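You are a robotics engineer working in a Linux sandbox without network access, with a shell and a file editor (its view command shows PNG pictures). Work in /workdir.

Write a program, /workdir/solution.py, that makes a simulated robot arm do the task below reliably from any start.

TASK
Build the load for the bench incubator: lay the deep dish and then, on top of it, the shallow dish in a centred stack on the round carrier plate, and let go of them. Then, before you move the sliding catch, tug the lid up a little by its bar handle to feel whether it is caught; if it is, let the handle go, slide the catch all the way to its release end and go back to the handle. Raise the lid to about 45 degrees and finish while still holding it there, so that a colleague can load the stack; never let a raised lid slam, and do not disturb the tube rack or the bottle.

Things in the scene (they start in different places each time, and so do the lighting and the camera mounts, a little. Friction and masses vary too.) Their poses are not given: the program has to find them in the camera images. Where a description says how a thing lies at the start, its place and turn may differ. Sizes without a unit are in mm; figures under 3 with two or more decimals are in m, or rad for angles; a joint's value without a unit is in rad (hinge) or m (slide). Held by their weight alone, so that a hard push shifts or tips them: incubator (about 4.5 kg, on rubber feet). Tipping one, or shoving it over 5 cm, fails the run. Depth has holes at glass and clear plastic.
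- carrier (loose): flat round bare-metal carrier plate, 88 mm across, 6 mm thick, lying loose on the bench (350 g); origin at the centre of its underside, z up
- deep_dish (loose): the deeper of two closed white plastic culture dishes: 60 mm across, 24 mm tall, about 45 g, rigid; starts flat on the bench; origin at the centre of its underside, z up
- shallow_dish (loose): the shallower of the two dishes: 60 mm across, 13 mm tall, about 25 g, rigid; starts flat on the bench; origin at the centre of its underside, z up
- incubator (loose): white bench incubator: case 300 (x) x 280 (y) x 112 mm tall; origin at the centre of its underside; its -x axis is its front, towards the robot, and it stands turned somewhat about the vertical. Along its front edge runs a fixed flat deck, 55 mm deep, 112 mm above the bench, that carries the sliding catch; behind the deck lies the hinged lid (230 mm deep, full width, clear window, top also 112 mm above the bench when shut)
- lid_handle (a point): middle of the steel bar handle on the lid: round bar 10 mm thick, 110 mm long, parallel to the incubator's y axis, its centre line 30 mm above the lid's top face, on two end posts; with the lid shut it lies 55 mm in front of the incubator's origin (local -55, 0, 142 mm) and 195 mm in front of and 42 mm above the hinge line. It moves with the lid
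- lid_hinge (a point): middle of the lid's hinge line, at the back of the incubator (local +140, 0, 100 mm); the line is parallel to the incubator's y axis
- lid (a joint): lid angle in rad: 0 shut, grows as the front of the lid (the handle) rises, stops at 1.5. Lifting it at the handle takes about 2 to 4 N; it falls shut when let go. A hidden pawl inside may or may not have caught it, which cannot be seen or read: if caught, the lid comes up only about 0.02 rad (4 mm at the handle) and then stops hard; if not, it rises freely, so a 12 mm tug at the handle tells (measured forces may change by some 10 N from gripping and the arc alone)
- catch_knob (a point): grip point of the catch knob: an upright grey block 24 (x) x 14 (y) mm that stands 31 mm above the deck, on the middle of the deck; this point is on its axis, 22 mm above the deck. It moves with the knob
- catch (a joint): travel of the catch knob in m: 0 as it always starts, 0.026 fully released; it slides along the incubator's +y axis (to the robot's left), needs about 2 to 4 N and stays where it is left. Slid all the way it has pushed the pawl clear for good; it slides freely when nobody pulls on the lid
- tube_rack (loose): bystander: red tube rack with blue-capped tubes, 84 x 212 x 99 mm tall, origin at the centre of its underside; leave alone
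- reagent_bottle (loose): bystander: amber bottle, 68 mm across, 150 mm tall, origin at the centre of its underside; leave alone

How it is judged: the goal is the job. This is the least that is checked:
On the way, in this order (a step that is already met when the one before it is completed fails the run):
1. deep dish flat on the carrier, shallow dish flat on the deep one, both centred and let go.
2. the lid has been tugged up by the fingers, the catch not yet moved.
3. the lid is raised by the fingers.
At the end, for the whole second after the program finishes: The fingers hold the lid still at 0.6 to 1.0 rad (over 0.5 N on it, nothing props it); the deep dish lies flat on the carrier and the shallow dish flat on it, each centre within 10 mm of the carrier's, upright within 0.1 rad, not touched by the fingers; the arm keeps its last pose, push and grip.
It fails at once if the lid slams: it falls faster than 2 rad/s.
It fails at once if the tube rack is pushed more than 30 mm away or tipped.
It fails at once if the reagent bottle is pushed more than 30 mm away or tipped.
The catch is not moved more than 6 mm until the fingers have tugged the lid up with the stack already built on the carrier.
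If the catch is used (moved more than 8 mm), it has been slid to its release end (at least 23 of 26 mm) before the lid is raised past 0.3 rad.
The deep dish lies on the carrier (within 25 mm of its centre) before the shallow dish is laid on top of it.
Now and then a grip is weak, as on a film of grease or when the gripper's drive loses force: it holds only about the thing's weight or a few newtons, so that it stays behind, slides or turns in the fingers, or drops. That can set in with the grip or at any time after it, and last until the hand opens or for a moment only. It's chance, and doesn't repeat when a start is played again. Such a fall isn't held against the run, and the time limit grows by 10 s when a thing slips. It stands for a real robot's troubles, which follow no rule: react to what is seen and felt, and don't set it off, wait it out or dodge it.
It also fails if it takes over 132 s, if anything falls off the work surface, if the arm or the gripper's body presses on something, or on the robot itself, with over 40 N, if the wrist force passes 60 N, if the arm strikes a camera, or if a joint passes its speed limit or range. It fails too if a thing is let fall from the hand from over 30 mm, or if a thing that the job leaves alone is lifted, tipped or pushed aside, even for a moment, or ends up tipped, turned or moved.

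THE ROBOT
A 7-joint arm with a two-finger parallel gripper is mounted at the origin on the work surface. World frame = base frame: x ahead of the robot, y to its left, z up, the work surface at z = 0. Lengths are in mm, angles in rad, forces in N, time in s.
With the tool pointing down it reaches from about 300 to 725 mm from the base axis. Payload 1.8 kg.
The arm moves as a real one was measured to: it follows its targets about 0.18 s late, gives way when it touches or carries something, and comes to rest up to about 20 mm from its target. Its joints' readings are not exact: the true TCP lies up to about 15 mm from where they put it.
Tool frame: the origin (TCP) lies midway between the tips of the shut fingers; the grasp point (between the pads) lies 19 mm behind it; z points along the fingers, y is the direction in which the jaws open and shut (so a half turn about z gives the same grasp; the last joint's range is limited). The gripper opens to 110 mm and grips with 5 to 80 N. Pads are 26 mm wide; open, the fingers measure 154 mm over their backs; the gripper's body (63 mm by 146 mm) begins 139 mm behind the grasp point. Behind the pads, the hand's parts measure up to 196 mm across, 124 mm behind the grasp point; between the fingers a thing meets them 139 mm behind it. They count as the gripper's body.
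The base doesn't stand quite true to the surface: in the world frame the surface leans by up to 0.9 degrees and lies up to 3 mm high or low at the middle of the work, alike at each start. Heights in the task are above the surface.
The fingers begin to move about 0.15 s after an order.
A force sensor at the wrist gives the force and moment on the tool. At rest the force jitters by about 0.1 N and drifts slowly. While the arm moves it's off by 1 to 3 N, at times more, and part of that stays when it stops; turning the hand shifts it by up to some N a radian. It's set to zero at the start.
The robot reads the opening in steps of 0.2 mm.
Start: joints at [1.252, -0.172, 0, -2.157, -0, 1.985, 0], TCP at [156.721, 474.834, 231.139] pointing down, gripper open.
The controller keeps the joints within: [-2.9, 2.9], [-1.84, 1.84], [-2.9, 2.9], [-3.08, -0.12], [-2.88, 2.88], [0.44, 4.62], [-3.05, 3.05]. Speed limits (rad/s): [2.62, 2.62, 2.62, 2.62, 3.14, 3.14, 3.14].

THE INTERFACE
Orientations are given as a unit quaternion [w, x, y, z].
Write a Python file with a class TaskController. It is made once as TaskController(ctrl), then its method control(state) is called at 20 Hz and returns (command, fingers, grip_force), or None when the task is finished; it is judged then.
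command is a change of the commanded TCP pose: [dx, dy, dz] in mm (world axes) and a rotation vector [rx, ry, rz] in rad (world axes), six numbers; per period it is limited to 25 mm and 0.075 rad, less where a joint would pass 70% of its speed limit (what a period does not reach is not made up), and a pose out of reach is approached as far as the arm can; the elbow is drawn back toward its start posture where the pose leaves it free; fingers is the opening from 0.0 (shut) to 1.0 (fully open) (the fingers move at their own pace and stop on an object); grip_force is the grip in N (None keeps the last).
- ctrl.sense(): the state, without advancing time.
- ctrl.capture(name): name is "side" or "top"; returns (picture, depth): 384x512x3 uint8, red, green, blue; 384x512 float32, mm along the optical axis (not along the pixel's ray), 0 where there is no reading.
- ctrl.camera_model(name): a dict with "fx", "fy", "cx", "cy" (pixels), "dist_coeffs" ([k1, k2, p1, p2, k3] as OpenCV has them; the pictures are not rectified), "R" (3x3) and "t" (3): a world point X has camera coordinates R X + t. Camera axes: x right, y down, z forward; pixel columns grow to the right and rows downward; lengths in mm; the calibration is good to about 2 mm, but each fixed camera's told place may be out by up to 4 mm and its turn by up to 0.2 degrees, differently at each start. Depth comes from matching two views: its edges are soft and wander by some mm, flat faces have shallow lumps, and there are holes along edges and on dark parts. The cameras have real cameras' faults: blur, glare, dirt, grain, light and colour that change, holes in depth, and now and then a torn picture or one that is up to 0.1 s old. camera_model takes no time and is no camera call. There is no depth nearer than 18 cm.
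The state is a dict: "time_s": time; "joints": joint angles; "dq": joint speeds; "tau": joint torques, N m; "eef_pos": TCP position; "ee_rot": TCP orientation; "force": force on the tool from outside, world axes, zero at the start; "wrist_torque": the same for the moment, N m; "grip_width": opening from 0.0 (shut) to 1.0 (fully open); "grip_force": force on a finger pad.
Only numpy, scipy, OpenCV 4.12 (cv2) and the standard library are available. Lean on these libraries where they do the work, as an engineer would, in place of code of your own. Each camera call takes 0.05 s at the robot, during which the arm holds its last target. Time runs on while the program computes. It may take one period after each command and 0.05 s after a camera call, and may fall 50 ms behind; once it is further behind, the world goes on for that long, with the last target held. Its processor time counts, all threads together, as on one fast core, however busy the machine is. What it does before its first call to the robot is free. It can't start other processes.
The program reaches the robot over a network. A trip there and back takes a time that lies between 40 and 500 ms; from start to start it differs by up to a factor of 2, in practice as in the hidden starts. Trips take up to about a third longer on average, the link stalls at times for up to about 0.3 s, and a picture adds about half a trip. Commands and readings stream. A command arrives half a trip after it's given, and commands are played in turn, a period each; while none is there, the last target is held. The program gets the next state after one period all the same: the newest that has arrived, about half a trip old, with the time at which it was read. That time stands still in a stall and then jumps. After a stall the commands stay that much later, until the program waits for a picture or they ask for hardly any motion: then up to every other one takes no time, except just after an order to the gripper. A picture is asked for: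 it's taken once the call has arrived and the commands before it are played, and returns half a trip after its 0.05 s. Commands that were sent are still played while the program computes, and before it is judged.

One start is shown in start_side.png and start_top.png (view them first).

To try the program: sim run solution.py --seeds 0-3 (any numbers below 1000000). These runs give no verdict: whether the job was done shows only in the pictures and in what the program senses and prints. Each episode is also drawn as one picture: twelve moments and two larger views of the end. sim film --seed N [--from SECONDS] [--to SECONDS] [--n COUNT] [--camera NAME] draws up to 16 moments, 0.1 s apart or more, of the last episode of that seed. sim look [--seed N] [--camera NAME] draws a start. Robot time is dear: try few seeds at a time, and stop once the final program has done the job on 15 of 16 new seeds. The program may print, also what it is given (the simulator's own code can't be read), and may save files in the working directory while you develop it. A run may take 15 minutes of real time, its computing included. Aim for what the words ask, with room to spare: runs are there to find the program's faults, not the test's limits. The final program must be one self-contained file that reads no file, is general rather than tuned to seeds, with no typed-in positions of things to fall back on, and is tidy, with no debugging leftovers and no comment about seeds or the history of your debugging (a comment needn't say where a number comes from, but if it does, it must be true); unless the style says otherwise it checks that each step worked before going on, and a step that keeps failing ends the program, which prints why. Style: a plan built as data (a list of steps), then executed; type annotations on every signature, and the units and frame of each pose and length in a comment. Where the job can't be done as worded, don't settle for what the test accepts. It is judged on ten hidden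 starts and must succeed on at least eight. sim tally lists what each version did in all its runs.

View /workdir/start_side.png

View /workdir/start_top.png

```bash
cd /workdir; ls -la; sim --help; sim run --help; sim look --help; sim film --help; nproc; python3 -V; python3 -c "import matplotlib; print(matplotlib.__version__)"
```

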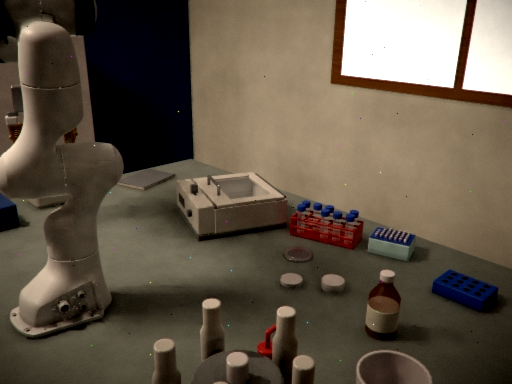

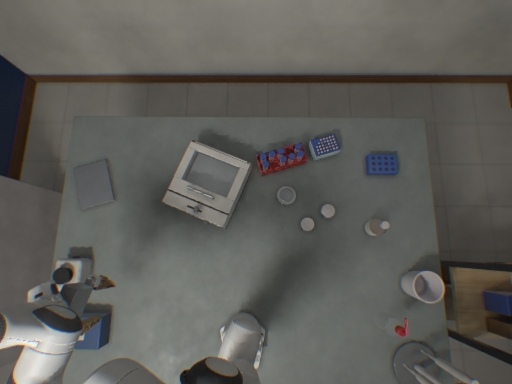

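```text
total 448
drwxr-xr-x  3 agent agent   4096 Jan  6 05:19 .
drwxr-xr-x 23 root  root    4096 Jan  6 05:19 ..
drwxr-xr-x  2 agent agent   4096 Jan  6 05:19 pics
-rw-r--r--  1 agent agent 251212 Jan  1  1970 start_side.png
-rw-r--r--  1 agent agent 189059 Jan  1  1970 start_top.png
usage: sim [-h] {run,look,film,tally} ...

positional arguments:
  {run,look,film,tally}

options:
  -h, --help            show this help message and exit
usage: sim run [-h] [--seeds SEEDS] [--film] program

positional arguments:
  program

options:
  -h, --help     show this help message and exit
  --seeds SEEDS
  --film
usage: sim look [-h] [--seed SEED] [--camera CAMERA]

options:
  -h, --help       show this help message and exit
  --seed SEED
  --camera CAMERA
usage: sim film [-h] [--seed SEED] [--from START] [--to STOP] [--n N]
                [--camera CAMERA]

options:
  -h, --help       show this help message and exit
  --seed SEED
  --from START
  --to STOP
  --n N
  --camera CAMERA
4
Python 3.13.15
Traceback (most recent call last):
  File "<string>", line 1, in <module>
    import matplotlib; print(matplotlib.__version__)
    ^^^^^^^^^^^^^^^^^
ModuleNotFoundError: No module named 'matplotlib'
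```

```bash
cd /workdir; mkdir -p data dev; cat > dev/grab.py <<'E'
import numpy as np, pickle, os, time
class TaskController:
    def __init__(s, ctrl):
        s.c=ctrl
    def control(s, st):
        c=s.c
        d={'st':st,'cam':{n:c.camera_model(n) for n in('side','top')},'img':{'side':[],'top':[]}}
        for i in range(5):
            for n in('side','top'):
                d['img'][n].append(c.capture(n)); print(n,c.sense()['time_s'])
        k=len([f for f in os.listdir('/workdir/data') if f.startswith('g')])
        pickle.dump(d,open('/workdir/data/g%d_%d.pkl'%(k,os.getpid()),'wb'))
        print(st,d['cam'],os.getcwd())
        return None
E
sim run dev/grab.py --seeds 0; ls data pics . ; sim tally
```

```text
seed 0: ran (6.32 s)
  peaks (forces smoothed over 0.04 s; joint_speed as a share of its limit): {'wrist_N': 0.04, 'joint_speed': 0.0}
  printed:
    side 0.3417
    top 0.8833
    side 1.3417
    top 1.8667
    side 2.3167
    top 2.8583
    side 3.3917
    top 3.825
    side 4.3667
    top 4.825
    {'time_s': 0.0, 'joints': array([ 1.25199203e+00, -1.69334115e-01,  1.50970914e-05, -2.15742650e+00,
           -1.35842767e-07,  1.98526079e+00,  1.50000416e-05]), 'dq': array([-0.00081881, -0.00029337, -0.00073356,  0.00031943,  0.00039447,
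            0.00099328,  0.00027381]), 'tau': array([-2.08126200e-01, -2.77379295e+01, -3.85969583e-01,  2.53581472e+01,
            7.47336353e-01,  2.67913213e+00,  1.91328760e-02]), 'eef_pos': array([156.57219742, 474.39352277, 229.62508098]), 'ee_rot': array([ 0.00083062,  0.81037916,  0.5859041 , -0.00114654]), 'force': array([0., 0., 0.]), 'wrist_torque': array([-0.00312758, -0.00202303, -0.00470438]), 'grip_force': 0.0, 'grip_width': 1.0} {'side': {'fx': 486.72, 'fy': 486.72, 'cx': 260.4066666666667, 'cy': 207.5, 'dist_coeffs': array([-0.0055,  0.    ,  0.    ,  0.    ,  0.    ]), 'R': array([[ 0.71028766, -0.70391025,  0.00134484],
           [-0.25606016, -0.26015876, -0.93099442],
           [ 0.65568638,  0.66092949, -0.36503093]]), 't': array([-448.27376817,  218.78276369, 1169.87097581])}, 'top': {'fx': 279.3706666666667, 'fy': 279.3706666666667, 'cx': 253.79866666666663, 'cy': 196.04399999999998, 'dist_coeffs': array([0., 0., 0., 0., 0.]), 'R': array([[-0.02346674, -0.99966995, -0.01045472],
           [-0.97692189,  0.02515104, -0.21211095],
           [ 0.21230389,  0.00523589, -0.97718967]]), 't': array([ -60.45826692,  564.03134791, 1126.69239082])}} /workdir
1 run
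.:
data
dev
pics
start_side.png
start_top.png

data:
g0_860.pkl

pics:
version 1, dev/grab.py: 1 runs, on seeds 0; peak wrist force 0 N, highest fall 0 mm, largest shift of a thing to be left alone 0 mm
The program as it stands hasn't run.
```

```bash
cd /workdir; sed -i 's/range(5)/range(4)/; s/; print(n,c.sense()\[.time_s.\])//; s/print(st,d.*/print(k,c.sense()["time_s"])/' dev/grab.py; sim run dev/grab.py --seeds 1-7; ls -l data pics; sim look --seed 1; sim look --seed 1 --camera foo
```

```text
seed 1: ran (5.75 s)
  peaks (forces smoothed over 0.04 s; joint_speed as a share of its limit): {'wrist_N': 0.04, 'joint_speed': 0.0}
  printed:
    4 4.2917
seed 2: ran (4.81 s)
  peaks (forces smoothed over 0.04 s; joint_speed as a share of its limit): {'wrist_N': 0.04, 'joint_speed': 0.0}
  printed:
    3 3.4
seed 3: ran (4.43 s)
  peaks (forces smoothed over 0.04 s; joint_speed as a share of its limit): {'wrist_N': 0.04, 'joint_speed': 0.0}
  printed:
    1 2.9833
seed 4: ran (5.13 s)
  peaks (forces smoothed over 0.04 s; joint_speed as a share of its limit): {'wrist_N': 0.04, 'joint_speed': 0.0}
  printed:
    2 3.6833
seed 5: ran (5.54 s)
  peaks (forces smoothed over 0.04 s; joint_speed as a share of its limit): {'wrist_N': 0.04, 'joint_speed': 0.0}
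  printed:
    5 4.0417
seed 6: ran (6.42 s)
  peaks (forces smoothed over 0.04 s; joint_speed as a share of its limit): {'wrist_N': 0.04, 'joint_speed': 0.0}
  printed:
    6 4.9417
seed 7: ran (6.69 s)
  peaks (forces smoothed over 0.04 s; joint_speed as a share of its limit): {'wrist_N': 0.04, 'joint_speed': 0.0}
  printed:
    7 5.1833
7 run
data:
total 88736
-rw-r--r-- 1 agent agent 13764964 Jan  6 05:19 g0_860.pkl
-rw-r--r-- 1 agent agent 11012260 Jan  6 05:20 g1_1363.pkl
-rw-r--r-- 1 agent agent 11012260 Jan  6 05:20 g2_1367.pkl
-rw-r--r-- 1 agent agent 11012260 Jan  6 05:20 g3_1365.pkl
-rw-r--r-- 1 agent agent 11012260 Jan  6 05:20 g4_1364.pkl
-rw-r--r-- 1 agent agent 11012260 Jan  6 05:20 g5_2926.pkl
-rw-r--r-- 1 agent agent 11012260 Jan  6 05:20 g6_2929.pkl
-rw-r--r-- 1 agent agent 11012260 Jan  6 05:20 g7_2932.pkl

pics:
total 0
picture: /workdir/pics/look_1.png
refused: cameras: side, top
```

```bash
cd /workdir; cd data; mv g0_* s0.pkl; mv g4_* s1.pkl; mv g3_* s2.pkl; mv g1_* s3.pkl; mv g2_* s4.pkl; mv g5_* s5.pkl; mv g6_* s6.pkl; mv g7_* s7.pkl; cd ..
cat > dev/v1.py <<'E'
import pickle,numpy as np,cv2
for n in('top','side'):
    ims=[]
    for s in range(8):
        d=pickle.load(open(f'data/s{s}.pkl','rb'))
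        im=d['img'][n][0][0][...,::-1]; ims.append(im)
        c=d['cam'][n]; print(n,s,(-c['R'].T@c['t']).round(0),c['fx'],c['dist_coeffs'],d['st']['eef_pos'].round())
    ims.append(ims[0]*0)
    cv2.imwrite(f'pics/all_{n}.png',np.vstack([np.hstack(ims[i*3:i*3+3]) for i in range(3)]))
E
python3 dev/v1.py
```

View /workdir/pics/all_top.png

View /workdir/pics/all_side.png

```text
top 0 [ 310.  -81. 1220.] 279.3706666666667 [0. 0. 0. 0. 0.] [157. 474. 230.]
top 1 [ 295.  -71. 1243.] 279.3706666666667 [0. 0. 0. 0. 0.] [157. 474. 230.]
top 2 [ 305.  -53. 1246.] 279.3706666666667 [0. 0. 0. 0. 0.] [157. 474. 230.]
top 3 [ 318.  -70. 1247.] 279.3706666666667 [0. 0. 0. 0. 0.] [157. 474. 230.]
top 4 [ 296.  -84. 1247.] 279.3706666666667 [0. 0. 0. 0. 0.] [157. 474. 230.]
top 5 [ 304.  -58. 1234.] 279.3706666666667 [0. 0. 0. 0. 0.] [157. 474. 230.]
top 6 [ 332.  -85. 1235.] 279.3706666666667 [0. 0. 0. 0. 0.] [157. 474. 230.]
top 7 [ 293.  -79. 1226.] 279.3706666666667 [0. 0. 0. 0. 0.] [157. 474. 230.]
side 0 [ -393. -1032.   631.] 486.72 [-0.0055  0.      0.      0.      0.    ] [157. 474. 230.]
side 1 [ -393. -1017.   646.] 486.72 [-0.0055  0.      0.      0.      0.    ] [157. 474. 230.]
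side 2 [ -397. -1015.   667.] 486.72 [-0.0055  0.      0.      0.      0.    ] [157. 474. 230.]
side 3 [ -413. -1010.   631.] 486.72 [-0.0055  0.      0.      0.      0.    ] [157. 474. 230.]
side 4 [ -377. -1044.   660.] 486.72 [-0.0055  0.      0.      0.      0.    ] [157. 474. 230.]
side 5 [ -409. -1021.   650.] 486.72 [-0.0055  0.      0.      0.      0.    ] [157. 474. 230.]
side 6 [ -392. -1033.   643.] 486.72 [-0.0055  0.      0.      0.      0.    ] [157. 474. 230.]
side 7 [ -411. -1037.   651.] 486.72 [-0.0055  0.      0.      0.      0.    ] [157. 474. 230.]
```

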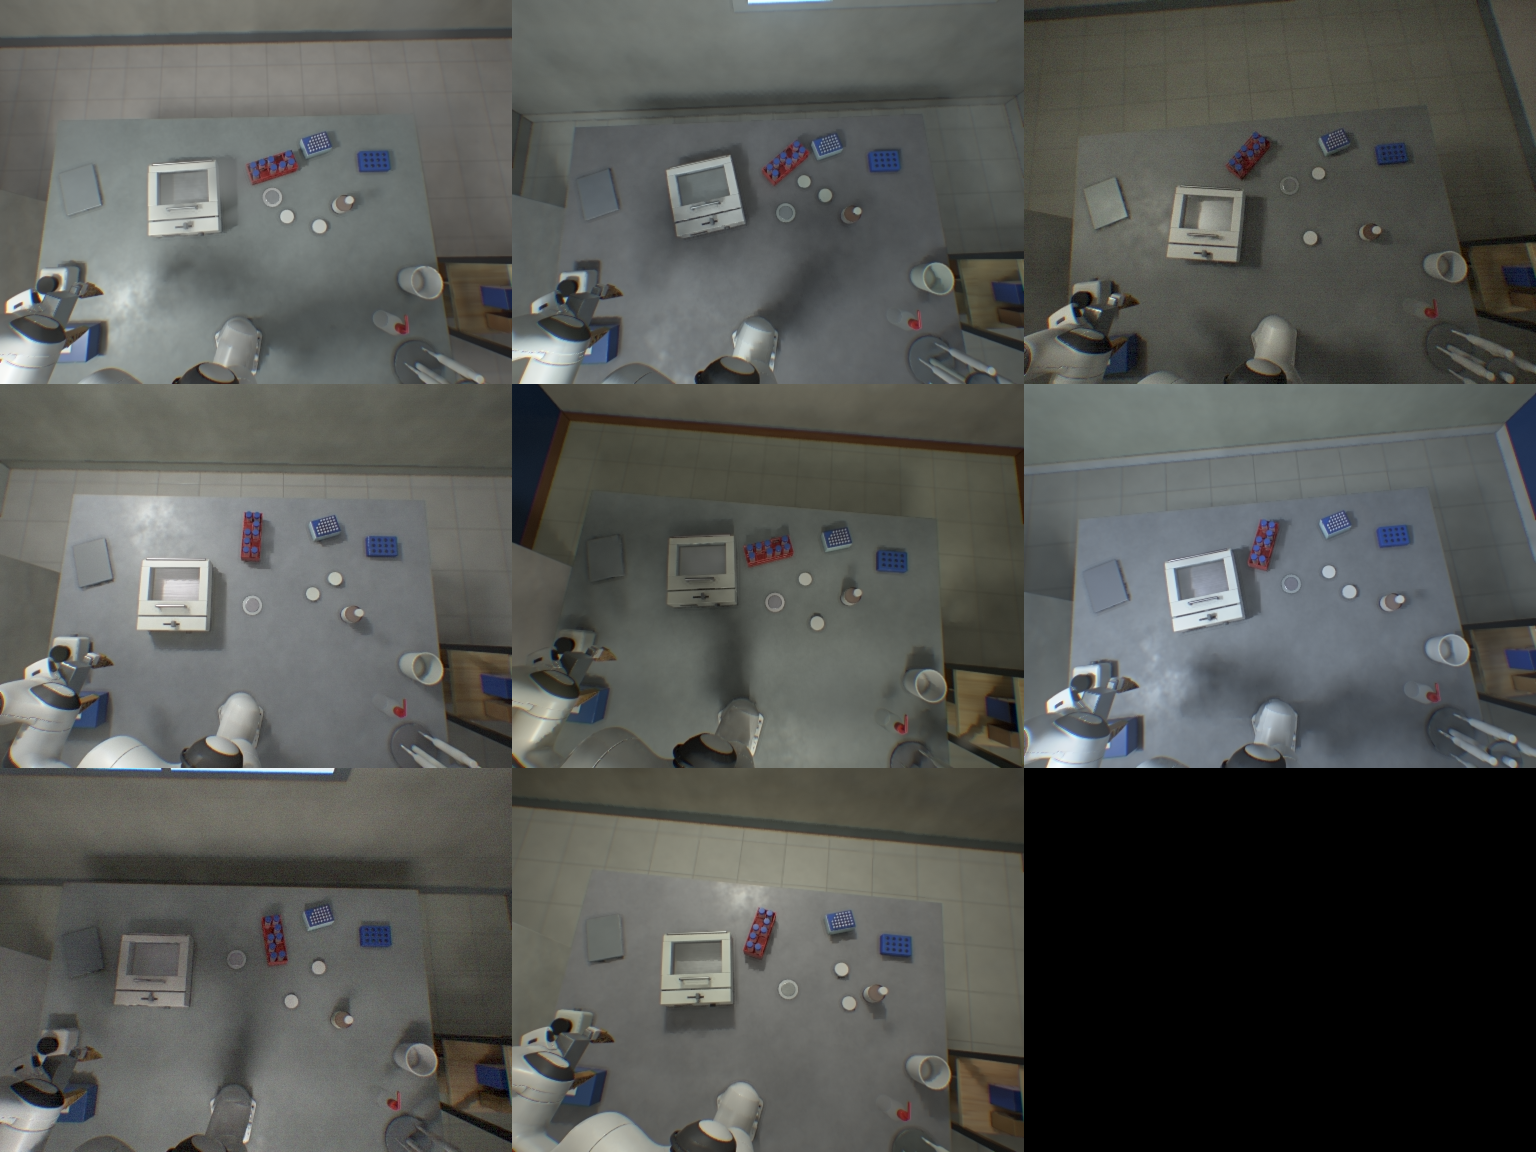

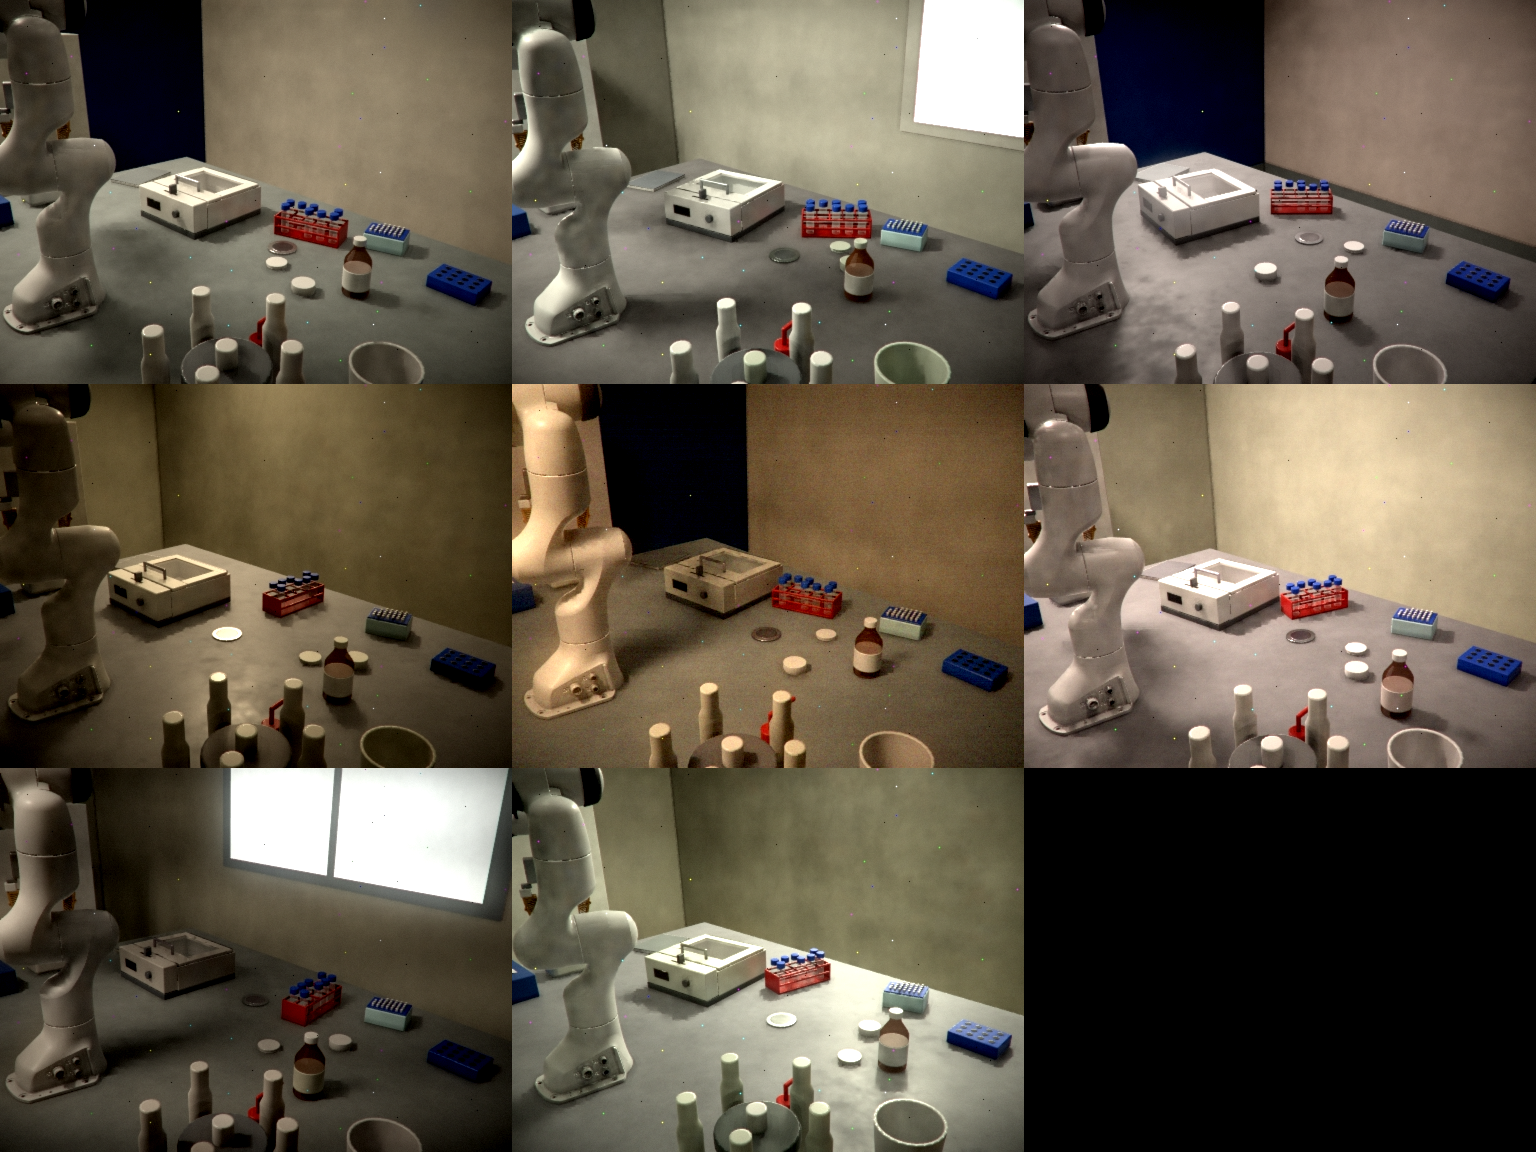

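```bash
cd /workdir; cat > dev/u.py <<'E'
import pickle,numpy as np,cv2
def load(s): return pickle.load(open(f'/workdir/data/s{s}.pkl','rb'))
def cloud(c,dep):
    v,u=np.mgrid[:384,:512]
    K=np.array([[c['fx'],0,c['cx']],[0,c['fy'],c['cy']],[0,0,1]])
    p=cv2.undistortPoints(np.stack([u,v],-1).reshape(-1,1,2).astype(float),K,c['dist_coeffs']).reshape(384,512,2)
    X=np.dstack([p*dep[...,None],dep])
    return (X-c['t'])@c['R']
def proj(c,P):
    X=P@c['R'].T+c['t']; p=X[...,:2]/X[...,2:]
    r=(p**2).sum(-1,keepdims=True); p=p*(1+c['dist_coeffs'][0]*r)
    return p*[c['fx'],c['fy']]+[c['cx'],c['cy']]
def med(ds):
    a=np.stack(ds).astype(float); a[a==0]=np.nan
    import warnings
    with warnings.catch_warnings():
        warnings.simplefilter('ignore'); return np.nanmedian(a,0)
def col(z,lo,hi):
    o=cv2.applyColorMap(np.clip(np.nan_to_num((z-lo)/(hi-lo))*255,0,255).astype(np.uint8),cv2.COLORMAP_TURBO); o[np.isnan(z)]=0; return o
E
cat > dev/v2.py <<'E'
from u import *
rows=[]
for s in (0,2,6):
    d=load(s); c=d['cam']['top']
    im=np.mean([i[0] for i in d['img']['top']],0).astype(np.uint8)[...,::-1]
    z=cloud(c,med([i[1] for i in d['img']['top']]))[...,2]
    z1=cloud(c,med([i[1] for i in d['img']['top'][:1]]))[...,2]
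    f=lambda a:cv2.resize(a[120:280,80:380],None,fx=2,fy=2,interpolation=cv2.INTER_NEAREST)
    rows.append(np.hstack([f(im),f(col(z,-15,35)),f(col(z1,80,160))]))
cv2.imwrite('../pics/a.png',np.vstack(rows))
rows=[]
for s in (0,2,6):
    d=load(s); c=d['cam']['side']
    im=np.mean([i[0] for i in d['img']['side']],0).astype(np.uint8)[...,::-1]
    z=cloud(c,med([i[1] for i in d['img']['side']]))[...,2]
    f=lambda a:cv2.resize(a[150:310,100:400],None,fx=2,fy=2,interpolation=cv2.INTER_NEAREST)
    rows.append(np.hstack([f(im),f(col(z,-15,35)),f(col(z,80,160))]))
cv2.imwrite('../pics/b.png',np.vstack(rows))
E
cd dev; python3 v2.py
```

View /workdir/pics/a.png

View /workdir/pics/b.png

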